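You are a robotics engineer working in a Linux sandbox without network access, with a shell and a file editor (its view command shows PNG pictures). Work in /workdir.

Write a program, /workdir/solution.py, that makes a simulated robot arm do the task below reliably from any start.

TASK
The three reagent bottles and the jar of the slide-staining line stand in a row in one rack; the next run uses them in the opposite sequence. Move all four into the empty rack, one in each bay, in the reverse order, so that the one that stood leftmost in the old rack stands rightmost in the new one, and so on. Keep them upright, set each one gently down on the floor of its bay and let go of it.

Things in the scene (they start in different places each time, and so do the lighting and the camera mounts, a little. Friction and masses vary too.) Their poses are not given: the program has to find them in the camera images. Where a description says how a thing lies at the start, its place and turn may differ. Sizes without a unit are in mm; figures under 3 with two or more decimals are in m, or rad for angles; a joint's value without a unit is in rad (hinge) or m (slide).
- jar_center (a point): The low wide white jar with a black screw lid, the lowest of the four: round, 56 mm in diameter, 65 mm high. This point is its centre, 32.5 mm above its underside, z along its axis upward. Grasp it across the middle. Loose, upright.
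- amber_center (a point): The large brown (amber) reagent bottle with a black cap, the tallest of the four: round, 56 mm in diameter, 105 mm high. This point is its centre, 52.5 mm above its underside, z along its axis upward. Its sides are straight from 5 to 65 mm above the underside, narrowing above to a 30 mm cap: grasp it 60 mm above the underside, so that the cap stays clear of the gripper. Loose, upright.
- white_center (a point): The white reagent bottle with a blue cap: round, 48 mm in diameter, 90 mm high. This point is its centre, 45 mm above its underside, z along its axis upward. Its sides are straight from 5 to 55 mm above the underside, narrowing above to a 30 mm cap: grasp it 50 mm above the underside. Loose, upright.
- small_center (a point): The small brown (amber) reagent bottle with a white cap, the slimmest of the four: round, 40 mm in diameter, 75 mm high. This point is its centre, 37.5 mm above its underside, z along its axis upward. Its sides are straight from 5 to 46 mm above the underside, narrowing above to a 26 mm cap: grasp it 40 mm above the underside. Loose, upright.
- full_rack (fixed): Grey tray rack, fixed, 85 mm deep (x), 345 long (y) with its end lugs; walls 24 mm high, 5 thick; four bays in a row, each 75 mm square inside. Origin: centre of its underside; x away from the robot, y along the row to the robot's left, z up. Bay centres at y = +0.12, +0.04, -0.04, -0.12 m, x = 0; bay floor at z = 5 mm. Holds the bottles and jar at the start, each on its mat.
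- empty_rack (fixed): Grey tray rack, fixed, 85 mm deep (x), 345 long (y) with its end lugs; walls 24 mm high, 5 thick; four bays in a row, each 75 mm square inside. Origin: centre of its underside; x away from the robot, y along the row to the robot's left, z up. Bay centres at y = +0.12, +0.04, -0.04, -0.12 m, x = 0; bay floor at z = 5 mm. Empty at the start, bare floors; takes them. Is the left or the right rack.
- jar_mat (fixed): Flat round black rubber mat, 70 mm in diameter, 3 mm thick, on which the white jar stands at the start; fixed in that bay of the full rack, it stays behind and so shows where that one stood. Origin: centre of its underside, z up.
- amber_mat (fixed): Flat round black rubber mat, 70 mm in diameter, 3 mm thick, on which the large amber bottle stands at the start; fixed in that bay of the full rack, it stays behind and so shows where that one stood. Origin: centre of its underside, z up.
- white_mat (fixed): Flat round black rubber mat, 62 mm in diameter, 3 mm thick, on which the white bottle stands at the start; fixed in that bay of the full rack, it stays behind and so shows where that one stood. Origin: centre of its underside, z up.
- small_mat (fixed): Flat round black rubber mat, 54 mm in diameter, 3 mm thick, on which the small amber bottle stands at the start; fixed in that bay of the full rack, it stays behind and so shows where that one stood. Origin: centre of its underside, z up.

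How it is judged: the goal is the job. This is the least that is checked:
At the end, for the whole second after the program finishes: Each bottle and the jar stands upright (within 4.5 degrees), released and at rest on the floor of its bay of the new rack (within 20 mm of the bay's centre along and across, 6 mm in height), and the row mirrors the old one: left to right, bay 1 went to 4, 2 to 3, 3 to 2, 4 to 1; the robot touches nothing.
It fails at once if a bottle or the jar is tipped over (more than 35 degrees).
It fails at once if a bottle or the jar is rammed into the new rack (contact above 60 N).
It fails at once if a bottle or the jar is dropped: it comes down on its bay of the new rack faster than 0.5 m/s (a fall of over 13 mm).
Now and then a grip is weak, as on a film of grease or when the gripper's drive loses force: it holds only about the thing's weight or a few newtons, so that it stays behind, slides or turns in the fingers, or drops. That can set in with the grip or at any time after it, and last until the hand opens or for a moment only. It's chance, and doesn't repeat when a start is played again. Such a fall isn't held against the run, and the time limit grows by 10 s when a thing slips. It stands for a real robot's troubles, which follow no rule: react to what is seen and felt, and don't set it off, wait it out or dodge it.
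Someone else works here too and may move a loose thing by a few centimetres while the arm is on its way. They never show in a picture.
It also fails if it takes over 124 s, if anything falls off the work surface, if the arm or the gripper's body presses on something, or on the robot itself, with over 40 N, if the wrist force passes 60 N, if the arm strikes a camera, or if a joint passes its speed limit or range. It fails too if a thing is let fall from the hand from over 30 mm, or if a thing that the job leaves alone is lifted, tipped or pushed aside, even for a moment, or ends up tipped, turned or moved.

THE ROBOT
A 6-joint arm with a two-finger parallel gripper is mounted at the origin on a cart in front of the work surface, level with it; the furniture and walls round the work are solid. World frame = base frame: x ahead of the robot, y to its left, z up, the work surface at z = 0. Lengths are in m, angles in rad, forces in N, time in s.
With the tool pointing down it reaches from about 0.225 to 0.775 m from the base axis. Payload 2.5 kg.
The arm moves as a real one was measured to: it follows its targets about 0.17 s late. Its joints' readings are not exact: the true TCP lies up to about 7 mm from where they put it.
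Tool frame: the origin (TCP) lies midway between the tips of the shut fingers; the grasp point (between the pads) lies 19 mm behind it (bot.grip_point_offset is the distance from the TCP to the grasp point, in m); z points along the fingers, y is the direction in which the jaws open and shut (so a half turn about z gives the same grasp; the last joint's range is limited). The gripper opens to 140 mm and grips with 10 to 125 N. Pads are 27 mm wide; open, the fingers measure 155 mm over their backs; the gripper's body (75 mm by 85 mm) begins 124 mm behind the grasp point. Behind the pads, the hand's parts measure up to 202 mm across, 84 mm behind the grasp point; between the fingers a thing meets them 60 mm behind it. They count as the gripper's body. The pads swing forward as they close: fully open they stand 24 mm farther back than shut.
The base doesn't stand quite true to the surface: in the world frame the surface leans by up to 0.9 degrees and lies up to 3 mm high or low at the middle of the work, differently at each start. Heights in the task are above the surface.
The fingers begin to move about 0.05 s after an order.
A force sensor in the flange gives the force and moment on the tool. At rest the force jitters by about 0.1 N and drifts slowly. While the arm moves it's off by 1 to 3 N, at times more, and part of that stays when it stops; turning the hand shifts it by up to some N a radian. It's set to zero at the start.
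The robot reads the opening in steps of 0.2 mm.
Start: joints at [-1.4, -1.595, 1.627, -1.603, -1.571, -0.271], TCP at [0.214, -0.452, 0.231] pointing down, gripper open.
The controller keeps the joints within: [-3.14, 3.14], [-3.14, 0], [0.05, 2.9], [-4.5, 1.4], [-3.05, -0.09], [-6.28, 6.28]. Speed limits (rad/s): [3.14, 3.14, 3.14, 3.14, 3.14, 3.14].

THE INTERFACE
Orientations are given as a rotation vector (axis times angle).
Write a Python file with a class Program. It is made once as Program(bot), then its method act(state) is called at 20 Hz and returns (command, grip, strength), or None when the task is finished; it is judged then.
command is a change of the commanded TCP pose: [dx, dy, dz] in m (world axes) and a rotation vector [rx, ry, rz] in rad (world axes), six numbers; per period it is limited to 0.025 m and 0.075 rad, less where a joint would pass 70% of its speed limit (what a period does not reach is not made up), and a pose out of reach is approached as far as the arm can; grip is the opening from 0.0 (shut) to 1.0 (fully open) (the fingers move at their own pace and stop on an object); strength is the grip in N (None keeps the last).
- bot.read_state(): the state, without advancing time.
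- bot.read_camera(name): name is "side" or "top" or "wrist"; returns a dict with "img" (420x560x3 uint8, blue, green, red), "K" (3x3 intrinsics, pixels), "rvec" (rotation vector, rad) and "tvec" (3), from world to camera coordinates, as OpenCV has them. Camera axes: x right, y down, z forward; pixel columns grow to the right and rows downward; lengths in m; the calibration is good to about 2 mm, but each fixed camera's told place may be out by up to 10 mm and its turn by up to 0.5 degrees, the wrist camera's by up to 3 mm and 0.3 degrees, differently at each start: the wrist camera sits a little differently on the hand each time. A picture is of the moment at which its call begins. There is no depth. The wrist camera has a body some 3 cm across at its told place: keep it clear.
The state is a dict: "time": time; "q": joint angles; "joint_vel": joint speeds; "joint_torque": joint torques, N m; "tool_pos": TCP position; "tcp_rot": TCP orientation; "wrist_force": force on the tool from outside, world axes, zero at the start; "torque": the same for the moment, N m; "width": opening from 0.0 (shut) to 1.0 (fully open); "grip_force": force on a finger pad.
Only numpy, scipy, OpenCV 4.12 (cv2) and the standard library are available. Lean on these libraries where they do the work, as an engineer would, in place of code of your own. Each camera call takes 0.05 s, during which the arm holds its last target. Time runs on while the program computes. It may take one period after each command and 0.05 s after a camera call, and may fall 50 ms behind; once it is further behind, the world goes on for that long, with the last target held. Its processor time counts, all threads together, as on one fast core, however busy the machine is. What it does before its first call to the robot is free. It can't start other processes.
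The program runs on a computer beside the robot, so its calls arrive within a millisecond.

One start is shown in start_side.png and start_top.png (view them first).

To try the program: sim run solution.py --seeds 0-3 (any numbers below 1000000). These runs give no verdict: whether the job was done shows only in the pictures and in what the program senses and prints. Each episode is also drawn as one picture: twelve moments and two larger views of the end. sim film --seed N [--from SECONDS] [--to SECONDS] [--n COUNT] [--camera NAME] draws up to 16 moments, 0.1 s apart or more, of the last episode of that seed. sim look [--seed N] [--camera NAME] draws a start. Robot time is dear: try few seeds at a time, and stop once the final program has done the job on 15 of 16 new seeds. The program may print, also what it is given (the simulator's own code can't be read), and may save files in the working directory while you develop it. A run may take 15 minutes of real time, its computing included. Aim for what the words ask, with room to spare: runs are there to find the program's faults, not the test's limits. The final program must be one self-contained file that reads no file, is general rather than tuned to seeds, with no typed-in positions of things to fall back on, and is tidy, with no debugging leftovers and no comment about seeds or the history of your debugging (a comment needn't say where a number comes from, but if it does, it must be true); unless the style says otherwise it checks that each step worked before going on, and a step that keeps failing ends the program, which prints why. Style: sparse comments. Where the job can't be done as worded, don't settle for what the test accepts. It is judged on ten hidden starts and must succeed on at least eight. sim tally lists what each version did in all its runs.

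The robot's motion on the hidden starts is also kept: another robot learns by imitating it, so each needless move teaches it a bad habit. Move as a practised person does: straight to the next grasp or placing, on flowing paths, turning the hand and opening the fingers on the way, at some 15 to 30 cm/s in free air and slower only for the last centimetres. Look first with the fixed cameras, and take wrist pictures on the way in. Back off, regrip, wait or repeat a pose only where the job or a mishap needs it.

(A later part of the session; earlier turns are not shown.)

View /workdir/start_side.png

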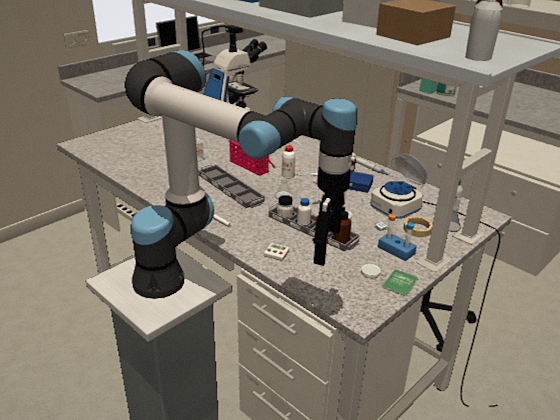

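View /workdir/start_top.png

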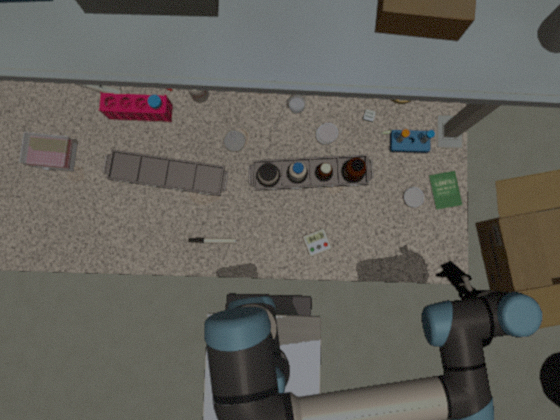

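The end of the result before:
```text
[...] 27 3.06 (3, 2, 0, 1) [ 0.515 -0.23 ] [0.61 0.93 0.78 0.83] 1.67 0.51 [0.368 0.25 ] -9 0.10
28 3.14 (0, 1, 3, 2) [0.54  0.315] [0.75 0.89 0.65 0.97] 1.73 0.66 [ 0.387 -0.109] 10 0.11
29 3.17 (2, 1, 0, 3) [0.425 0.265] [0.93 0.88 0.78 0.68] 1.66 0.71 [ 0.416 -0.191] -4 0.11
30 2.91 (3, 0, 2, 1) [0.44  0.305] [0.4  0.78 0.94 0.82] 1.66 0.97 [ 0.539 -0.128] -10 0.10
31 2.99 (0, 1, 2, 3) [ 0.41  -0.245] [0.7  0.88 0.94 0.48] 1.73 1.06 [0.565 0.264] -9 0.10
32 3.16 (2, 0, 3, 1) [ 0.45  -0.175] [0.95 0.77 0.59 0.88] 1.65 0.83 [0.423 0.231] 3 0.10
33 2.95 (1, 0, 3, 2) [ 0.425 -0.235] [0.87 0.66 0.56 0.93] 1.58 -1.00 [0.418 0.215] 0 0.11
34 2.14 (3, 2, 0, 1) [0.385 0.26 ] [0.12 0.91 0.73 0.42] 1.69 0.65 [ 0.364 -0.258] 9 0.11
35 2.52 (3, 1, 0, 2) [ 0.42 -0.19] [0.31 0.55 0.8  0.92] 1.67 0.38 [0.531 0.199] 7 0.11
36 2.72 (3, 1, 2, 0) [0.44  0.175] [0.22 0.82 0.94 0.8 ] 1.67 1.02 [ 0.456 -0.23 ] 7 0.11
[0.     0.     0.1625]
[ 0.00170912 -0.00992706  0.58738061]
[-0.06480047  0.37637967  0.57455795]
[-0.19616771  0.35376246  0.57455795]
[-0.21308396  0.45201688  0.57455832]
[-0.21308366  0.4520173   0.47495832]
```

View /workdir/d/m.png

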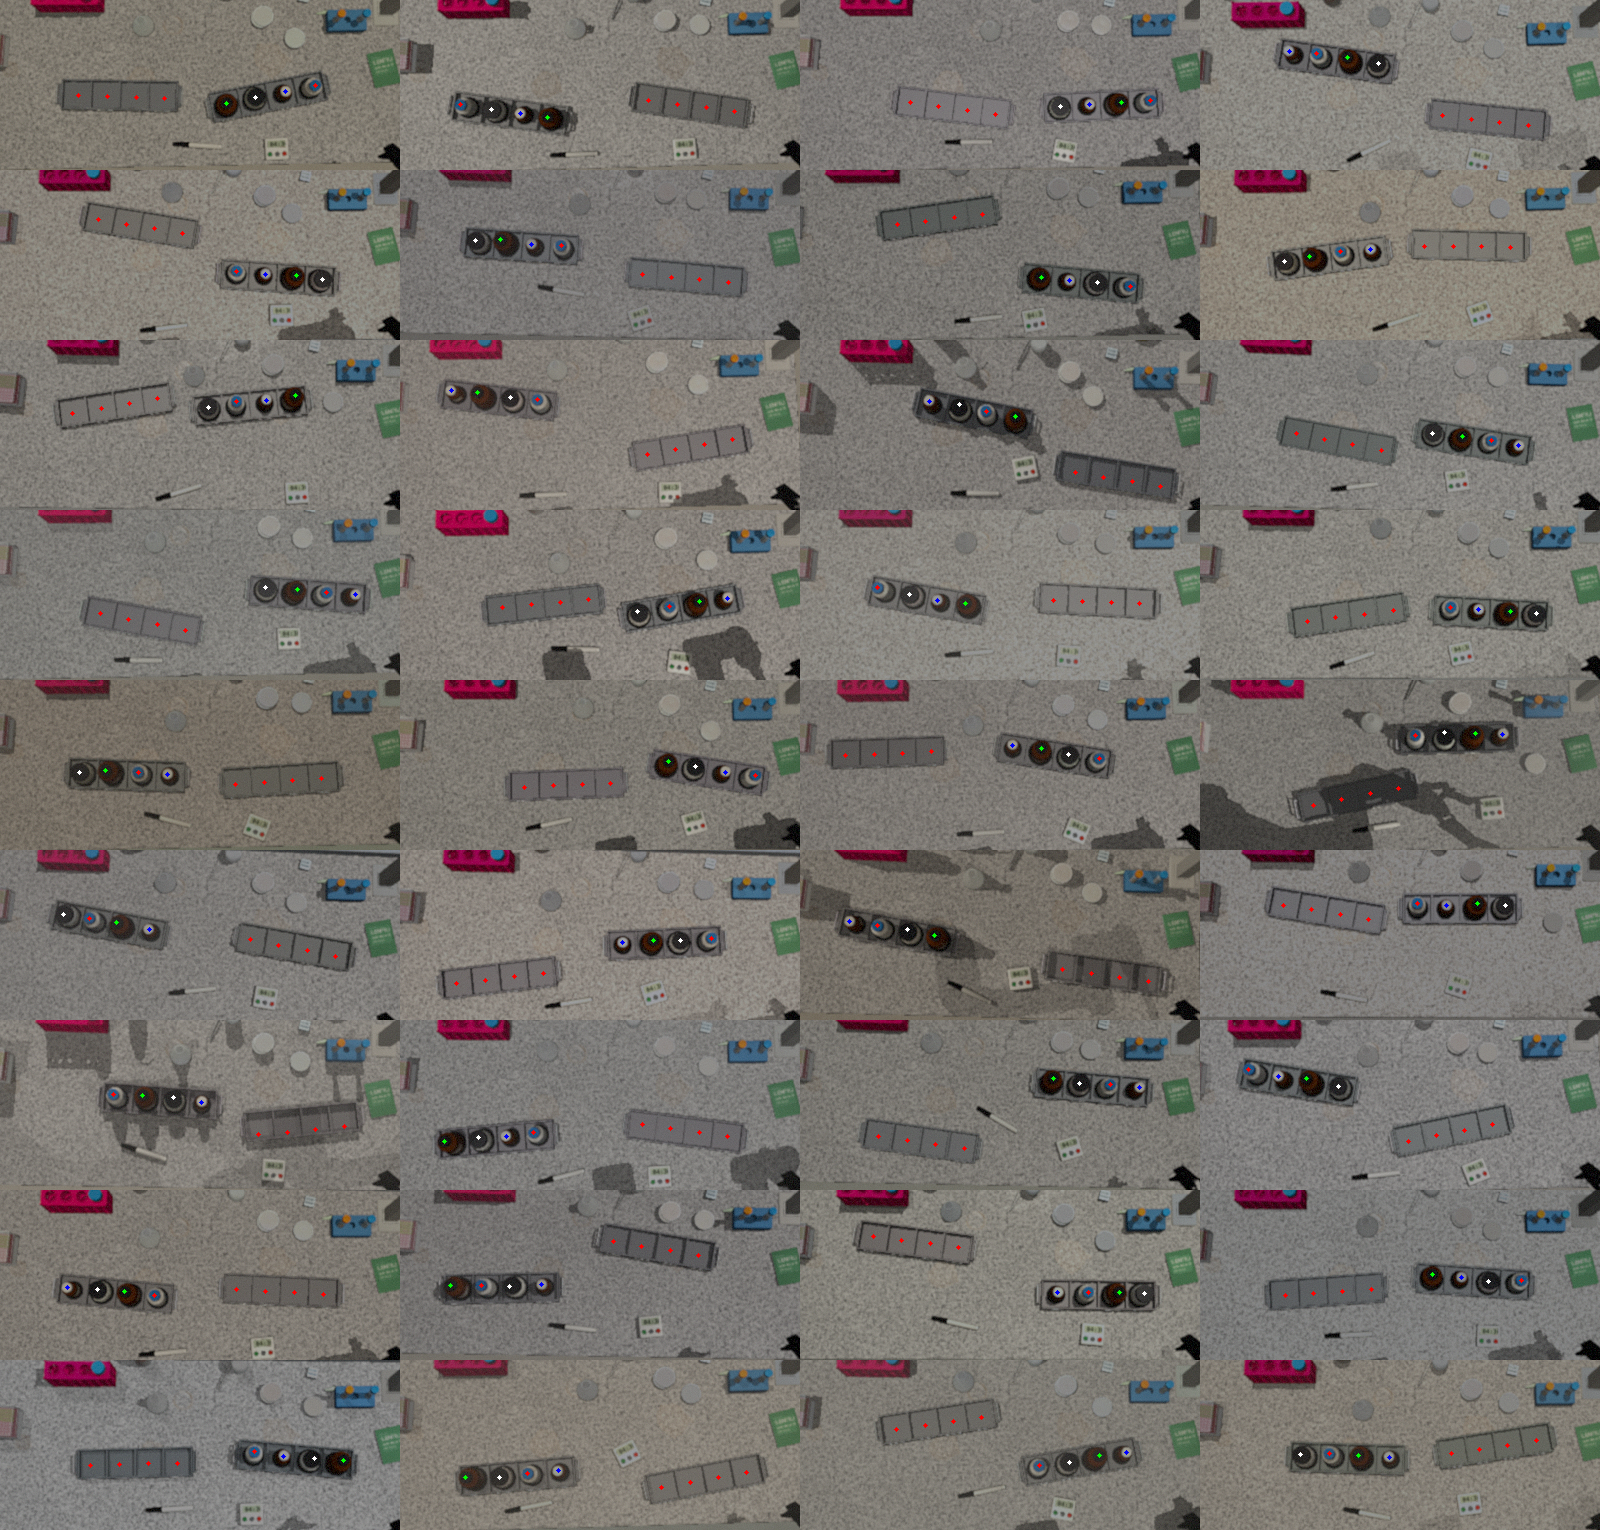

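```bash
cd /workdir; (cat vis.py; cat <<'E'
import pickle
class Program:
    def __init__(s,bot):
        s.bot=bot; s.top=bot.read_camera('top'); s.shots=[]; s.log=[]
        (v,order,yaw,c,spots),out=survey(View(s.top))
        s.info=(order,yaw,c,spots,out[0])
        st=bot.read_state(); s.cmd=np.r_[st['tool_pos'],0]
        x=Rotation.from_rotvec(st['tcp_rot']).as_matrix()[:,0]; s.cmd[3]=np.arctan2(x[1],x[0])+np.pi/2
        r=sorted([(c,yaw),(out[0][1],out[0][2])],key=lambda r:r[0][1])
        s.way=[np.r_[c+turn(a)@(0,b),0.155,a] for c,a in r for b in (-.12,.12)]
        s.g=s.run()
    def run(s):
        n=0
        for w in s.way:
            a=s.cmd.copy();T=np.linalg.norm((w-a)[:3])/.24*1.5+.1;t0=s.st['time']
            while s.st['time']<t0+T+.35:
                n+=1
                if n%7==0:
                    s.shots.append((s.bot.read_camera('wrist'),s.st))
                u=min((s.bot.read_state()['time']+.05-t0)/T,1);u=u*u*(3-2*u)
                d=a+(w-a)*u-s.cmd; d*=min(1,.0245/(np.linalg.norm(d[:3])+1e-9)); s.cmd+=d
                s.log.append((s.st,s.cmd.copy()))
                yield np.r_[d[:3],0,0,d[3]],0.65,20
        pickle.dump((s.top,s.info,s.shots,s.log),open(f'/workdir/d/fly_{int(s.top["img"].sum())}.pkl','wb'))
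        print(int(s.top["img"].sum()))
    def act(s,st):
        s.st=st
        return next(s.g,None)
E
) > probe1.py; sim run probe1.py --seeds 20; sim run probe1.py --seeds 25;sim run probe1.py --seeds 34; sim run probe1.py --seeds 3; ls d pics | head -30
```

```text
seed 20: ran (9.69 s, 0.09 s of it while the program computed)
  peaks (forces smoothed over 0.04 s; joint_speed as a share of its limit): {'wrist_N': 1.54, 'joint_speed': 0.24}
  printed:
    72895401
seed 20 drawn, picture: /workdir/pics/film_4_20.png
1 run
seed 25: ran (9.04 s, 0.09 s of it while the program computed)
  peaks (forces smoothed over 0.04 s; joint_speed as a share of its limit): {'wrist_N': 1.49, 'joint_speed': 0.24}
  printed:
    82641234
seed 25 drawn, picture: /workdir/pics/film_5_25.png
1 run
seed 34: ran (9.43 s, 0.08 s of it while the program computed)
  peaks (forces smoothed over 0.04 s; joint_speed as a share of its limit): {'wrist_N': 1.53, 'joint_speed': 0.25}
  printed:
    77768491
seed 34 drawn, picture: /workdir/pics/film_6_34.png
1 run
seed 3: ran (8.87 s, 0.12 s of it while the program computed)
  peaks (forces smoothed over 0.04 s; joint_speed as a share of its limit): {'wrist_N': 1.54, 'joint_speed': 0.29}
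  printed:
    78015055
seed 3 drawn, picture: /workdir/pics/film_7_3.png
1 run
d:
fly_72895401.pkl
fly_77768491.pkl
fly_78015055.pkl
fly_82641234.pkl
m.png
m2.png
start_77005032.pkl
start_78015055.pkl
start_79479411.pkl
top

pics:
film_4_20.png
film_5_25.png
film_6_34.png
film_7_3.png
look_1.png
look_10.png
look_11.png
look_12.png
look_13.png
look_14.png
look_15.png
look_16.png
look_17.png
look_18.png
look_19.png
look_2.png
look_20.png
```

```bash
cd /workdir; python3 -c "
import pickle,glob,cv2,numpy as np
np.set_printoptions(precision=4,suppress=True,linewidth=200)
rows=[]
for f in sorted(glob.glob('d/fly*')):
  top,info,shots,log=pickle.load(open(f,'rb'));print(len(shots))
  idx=np.linspace(4,len(shots)-1,6).astype(int)
  rows+=[np.hstack([shots[i][0]['img'] for i in idx[:3]]),np.hstack([shots[i][0]['img'] for i in idx[3:]])]
cv2.imwrite('d/m.png',np.vstack(rows[:4]));cv2.imwrite('d/m2.png',np.vstack(rows[4:]))
for st,c in log[40:85]: print('%.2f'%st['time'],c[:3],st['tool_pos'],st['joint_vel'][0].round(3),st['wrist_force'].round(2),round(st['width'],3))
"; python3 -c "import matplotlib"
```

View /workdir/d/m.png

View /workdir/d/m2.png

```text
20
20
18
19
2.39 [ 0.4202 -0.3587  0.155 ] [ 0.4235 -0.3845  0.155 ] 0.077 [-0.22 -0.95  0.7 ] 0.65
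2.44 [ 0.4178 -0.3407  0.155 ] [ 0.4229 -0.3793  0.155 ] 0.095 [ 0.2  -1.17 -0.22] 0.65
2.54 [ 0.4165 -0.3309  0.155 ] [ 0.4214 -0.3675  0.1551] 0.09 [ 0.03 -0.28 -0.2 ] 0.65
2.59 [ 0.4151 -0.3206  0.155 ] [ 0.4205 -0.3609  0.1551] 0.143 [-0.03 -1.45  0.47] 0.65
2.64 [ 0.4137 -0.31    0.155 ] [ 0.4194 -0.3518  0.155 ] 0.175 [-0.2  -0.88 -0.03] 0.65
2.69 [ 0.4123 -0.2991  0.155 ] [ 0.4181 -0.342   0.1551] 0.189 [-0.04 -0.46 -0.08] 0.65
2.74 [ 0.4109 -0.2881  0.155 ] [ 0.4169 -0.3318  0.1552] 0.2 [-0.39 -0.43 -0.43] 0.65
2.79 [ 0.4094 -0.2769  0.155 ] [ 0.4155 -0.3214  0.1552] 0.211 [-0.31 -0.95 -0.01] 0.65
2.84 [ 0.4065 -0.2547  0.155 ] [ 0.4142 -0.3108  0.1552] 0.22 [ 0.3  -1.13 -0.03] 0.65
2.94 [ 0.405  -0.2439  0.155 ] [ 0.4116 -0.2908  0.1553] 0.181 [ 0.01 -0.29  0.49] 0.65
2.99 [ 0.4036 -0.2332  0.155 ] [ 0.4103 -0.2812  0.1552] 0.254 [-0.13 -2.1  -0.07] 0.65
3.04 [ 0.4023 -0.223   0.155 ] [ 0.4088 -0.2695  0.1552] 0.285 [-0.55 -0.93 -0.35] 0.65
3.09 [ 0.401  -0.2131  0.155 ] [ 0.4073 -0.2576  0.1552] 0.287 [0.31 0.32 0.49] 0.65
3.14 [ 0.3998 -0.2038  0.155 ] [ 0.4058 -0.2462  0.1553] 0.282 [ 0.13  0.68 -0.32] 0.65
3.19 [ 0.3986 -0.1951  0.155 ] [ 0.4044 -0.2353  0.1553] 0.279 [-1.26  0.23 -0.39] 0.65
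3.24 [ 0.3966 -0.1799  0.155 ] [ 0.403  -0.2249  0.1553] 0.273 [-0.78 -0.47 -0.49] 0.65
3.34 [ 0.3958 -0.1736  0.155 ] [ 0.4005 -0.2071  0.1552] 0.2 [-0.4   0.23  0.11] 0.65
3.39 [ 0.3951 -0.1682  0.155 ] [ 0.3995 -0.1995  0.1552] 0.247 [-0.24 -0.47  0.1 ] 0.65
3.44 [ 0.3945 -0.1638  0.155 ] [ 0.3984 -0.191   0.1551] 0.251 [-0.44  1.24  0.01] 0.65
3.49 [ 0.3941 -0.1606  0.155 ] [ 0.3973 -0.1832  0.1551] 0.225 [-0.03  0.64 -0.35] 0.65
3.54 [ 0.3938 -0.1586  0.155 ] [ 0.3964 -0.1764  0.1551] 0.196 [-0.57  0.32  0.08] 0.65
3.59 [ 0.3937 -0.1579  0.155 ] [ 0.3956 -0.1708  0.1551] 0.162 [0.62 1.2  0.41] 0.65
3.64 [ 0.3937 -0.1579  0.155 ] [ 0.395  -0.1663  0.1551] 0.127 [-0.09  0.51 -0.1 ] 0.65
3.74 [ 0.3937 -0.1579  0.155 ] [ 0.3942 -0.1609  0.1551] 0.055 [-0.99  0.95  0.28] 0.65
3.79 [ 0.3937 -0.1579  0.155 ] [ 0.394  -0.1596  0.1551] 0.03 [-0.44  0.5   0.03] 0.65
3.84 [ 0.3937 -0.1579  0.155 ] [ 0.3939 -0.1589  0.1551] 0.017 [-0.46  0.14  0.05] 0.65
3.89 [ 0.3937 -0.1579  0.155 ] [ 0.3938 -0.1584  0.155 ] 0.01 [-0.43  0.22  0.16] 0.65
3.94 [ 0.3937 -0.1579  0.155 ] [ 0.3938 -0.1582  0.155 ] 0.007 [-0.53  0.09 -0.  ] 0.65
3.99 [ 0.3937 -0.1579  0.155 ] [ 0.3938 -0.1581  0.155 ] 0.004 [-0.49  0.06  0.1 ] 0.65
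4.04 [ 0.3953 -0.1551  0.155 ] [ 0.3938 -0.158   0.155 ] 0.003 [-0.41  0.39  0.05] 0.65
4.14 [ 0.3973 -0.1516  0.155 ] [ 0.3938 -0.158   0.155 ] 0.008 [-0.55 -0.55  0.14] 0.65
4.19 [ 0.3998 -0.1471  0.155 ] [ 0.394  -0.1575  0.155 ] 0.052 [-0.58 -0.54  0.47] 0.65
4.24 [ 0.403  -0.1414  0.155 ] [ 0.3948 -0.1561  0.155 ] 0.105 [-0.91 -0.35  0.21] 0.65
4.29 [ 0.4066 -0.1349  0.155 ] [ 0.3962 -0.1537  0.155 ] 0.161 [-0.93 -0.36  0.43] 0.65
4.34 [ 0.4108 -0.1275  0.155 ] [ 0.3981 -0.1503  0.155 ] 0.221 [-1.27 -0.63  0.68] 0.65
4.39 [ 0.4153 -0.1195  0.155 ] [ 0.4006 -0.1459  0.155 ] 0.276 [-0.53 -0.44  0.65] 0.65
4.44 [ 0.4251 -0.1019  0.155 ] [ 0.4037 -0.1406  0.155 ] 0.327 [-0.8   0.28  0.59] 0.65
4.54 [ 0.4304 -0.0925  0.155 ] [ 0.4104 -0.1286  0.155 ] 0.305 [-0.38  0.17  0.53] 0.65
4.59 [ 0.4357 -0.083   0.155 ] [ 0.4142 -0.1219  0.155 ] 0.449 [-0.9  -0.9   0.46] 0.65
4.64 [ 0.4411 -0.0733  0.155 ] [ 0.4193 -0.1132  0.155 ] 0.513 [-1.05 -0.44  0.07] 0.65
4.69 [ 0.4465 -0.0637  0.155 ] [ 0.4246 -0.1038  0.1551] 0.526 [-0.76  0.29  0.36] 0.65
4.74 [ 0.4518 -0.0543  0.155 ] [ 0.43   -0.0942  0.1551] 0.527 [-0.53  0.61  0.22] 0.65
4.79 [ 0.4569 -0.0451  0.155 ] [ 0.4354 -0.0846  0.1551] 0.521 [-0.2   0.19  0.13] 0.65
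4.84 [ 0.4664 -0.0281  0.155 ] [ 0.4408 -0.075   0.1551] 0.514 [-0.28 -0.3   0.12] 0.65
4.94 [ 0.4707 -0.0205  0.155 ] [ 0.4505 -0.0575  0.1551] 0.38 [-0.54 -0.21  0.5 ] 0.65
Traceback (most recent call last):
  File "<string>", line 1, in <module>
    import matplotlib
ModuleNotFoundError: No module named 'matplotlib'
```

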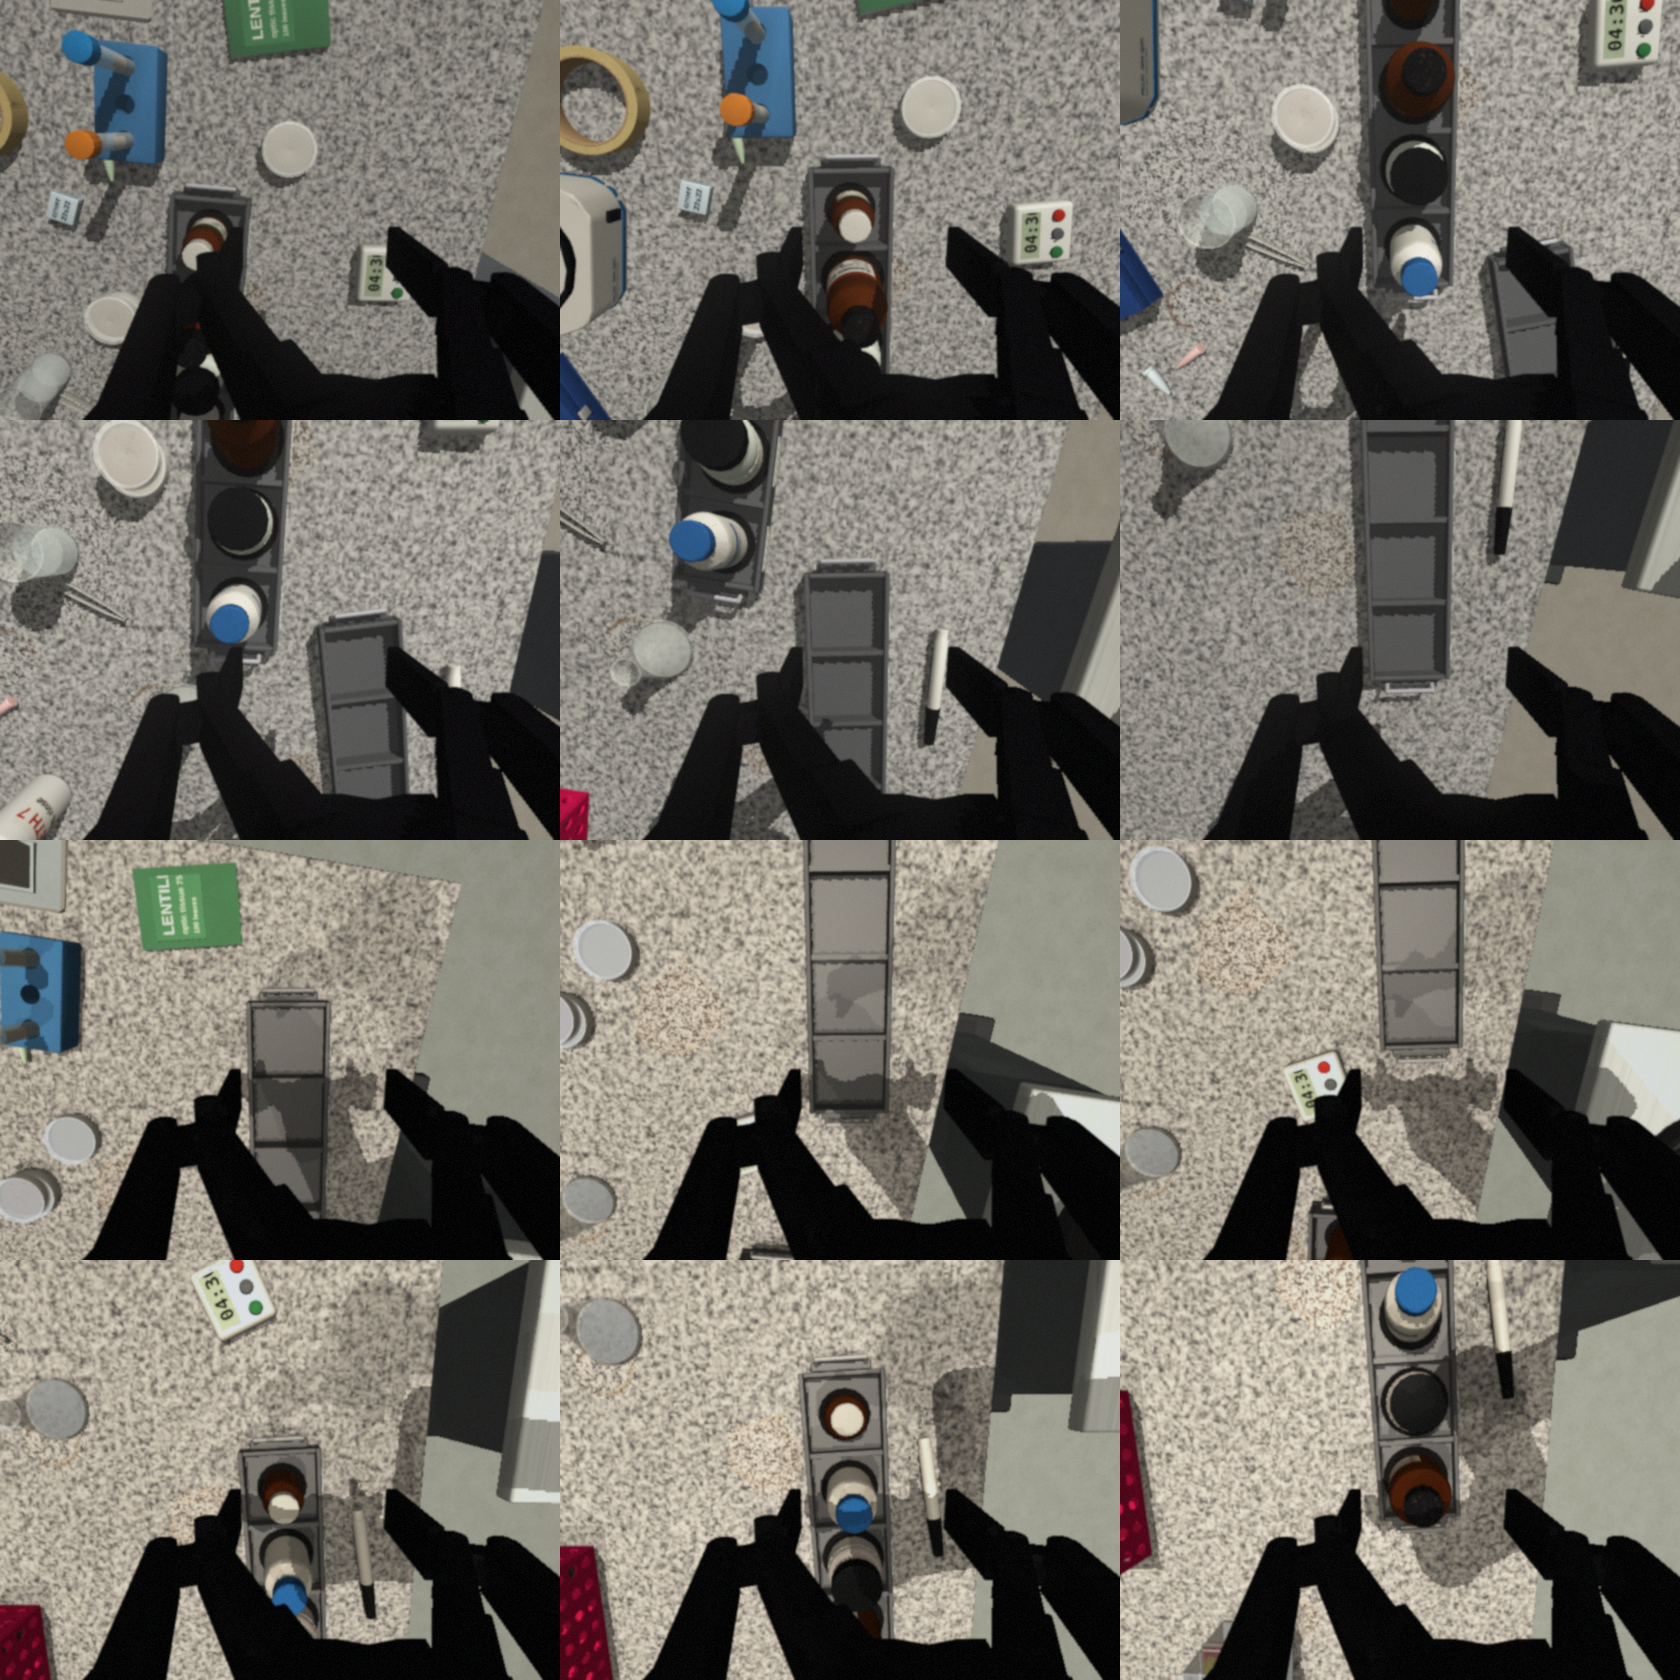

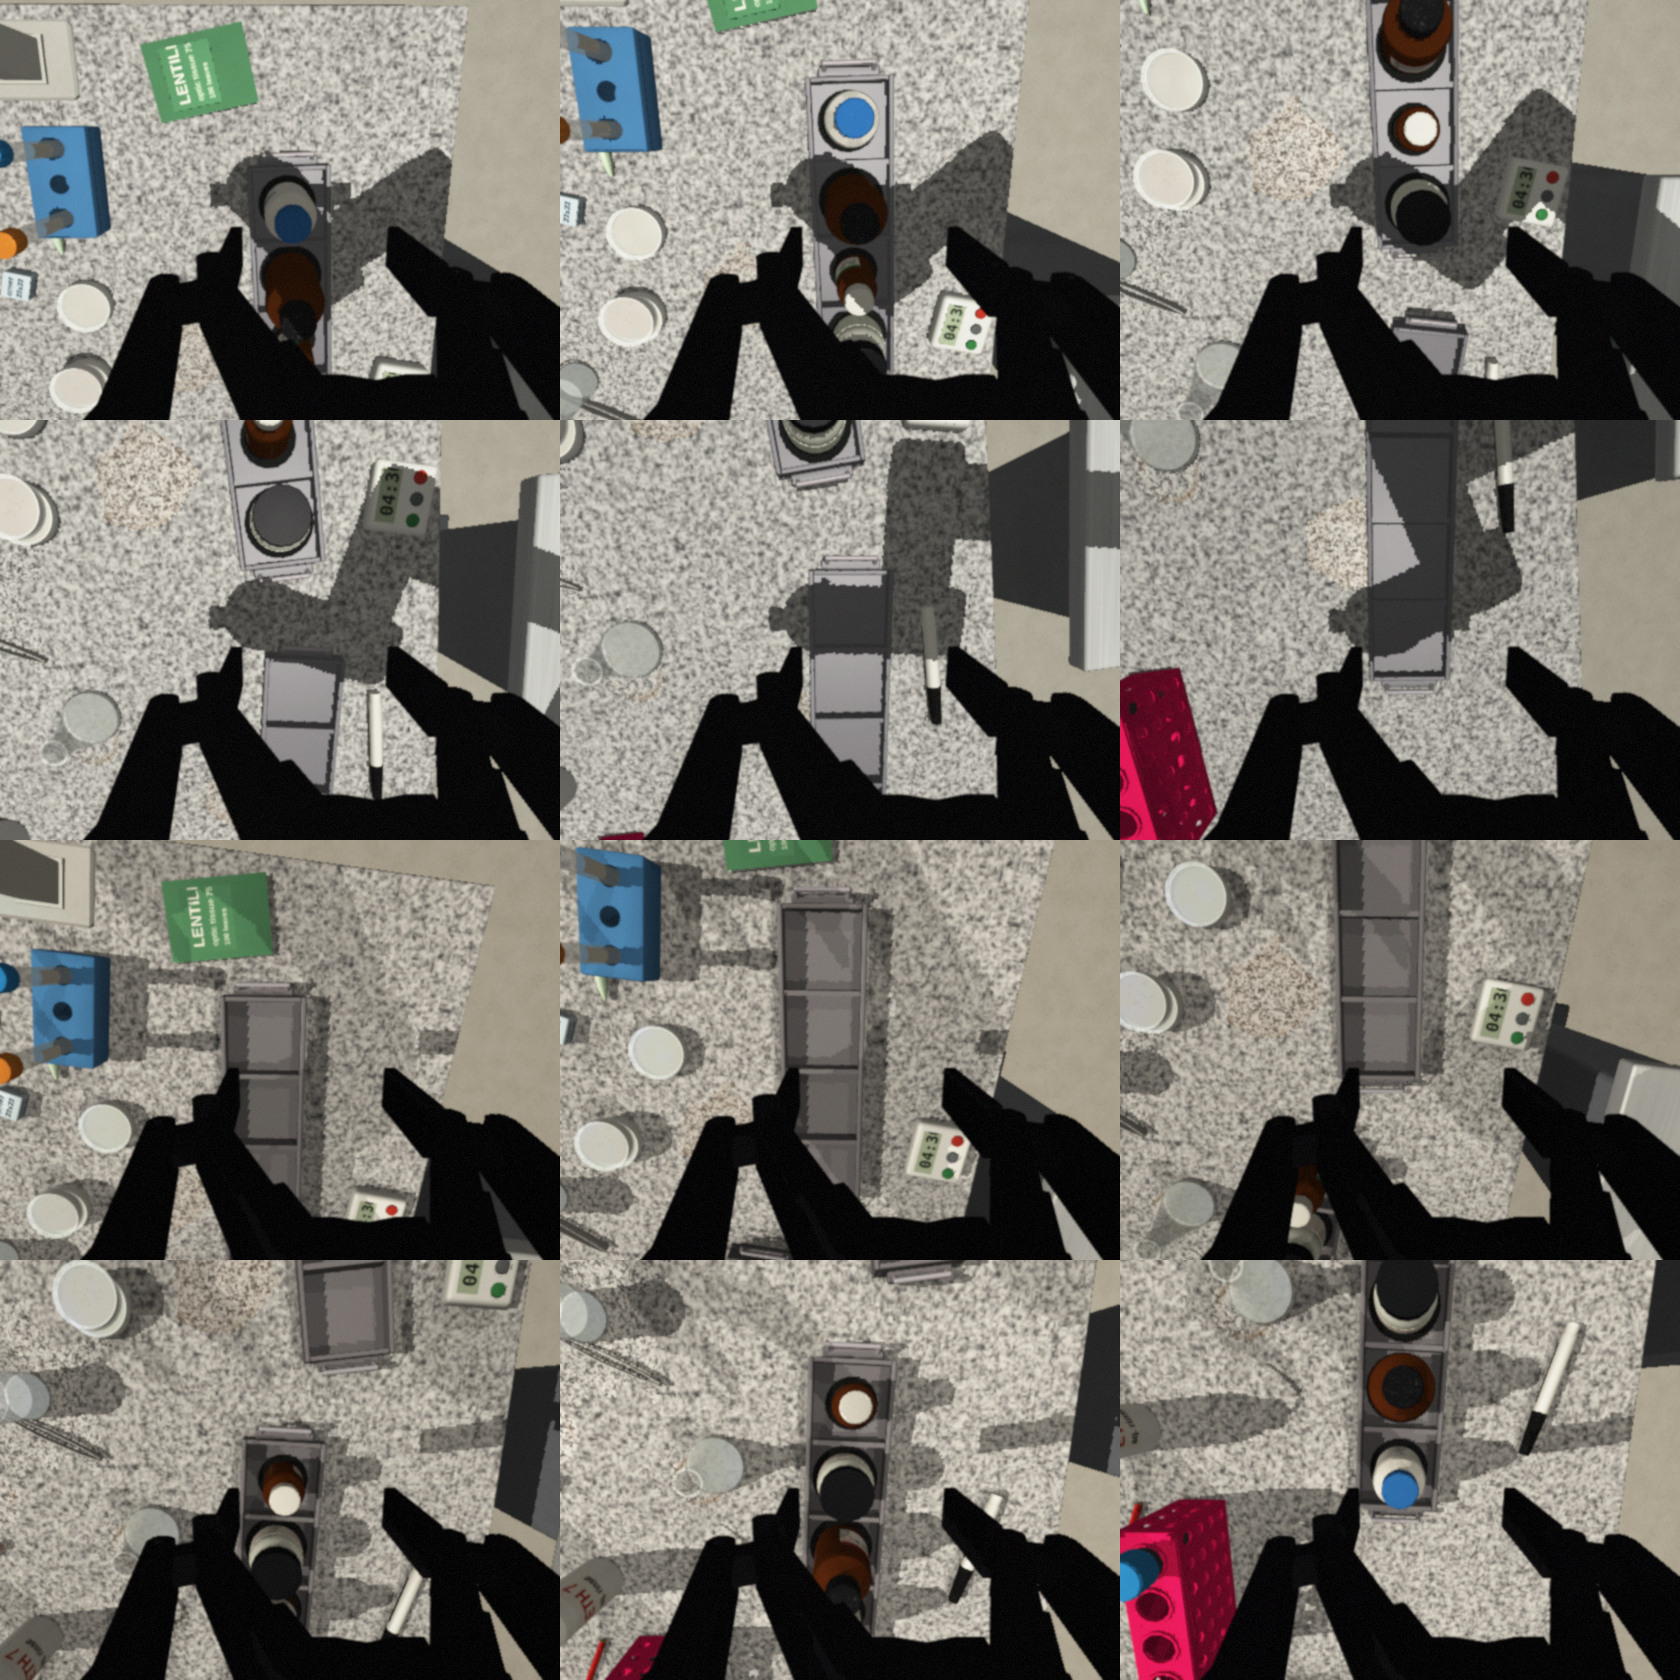

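```bash
cd /workdir; python3 -c "
import pickle,glob,cv2,numpy as np
F=[pickle.load(open(f,'rb'))[2] for f in sorted(glob.glob('d/fly*'))]
def c(i,j):
  im=F[i][j][0]['img'][0:320,220:360]
  return cv2.resize((255*(im/255.)**.7).astype(np.uint8),None,fx=3,fy=3,interpolation=cv2.INTER_CUBIC)
cv2.imwrite('d/m.png',np.vstack([np.hstack([c(0,16),c(1,6),c(2,17),c(3,8)]),np.hstack([c(0,10),c(1,19),c(2,6),c(3,17)])]))
"
```

View /workdir/d/m.png

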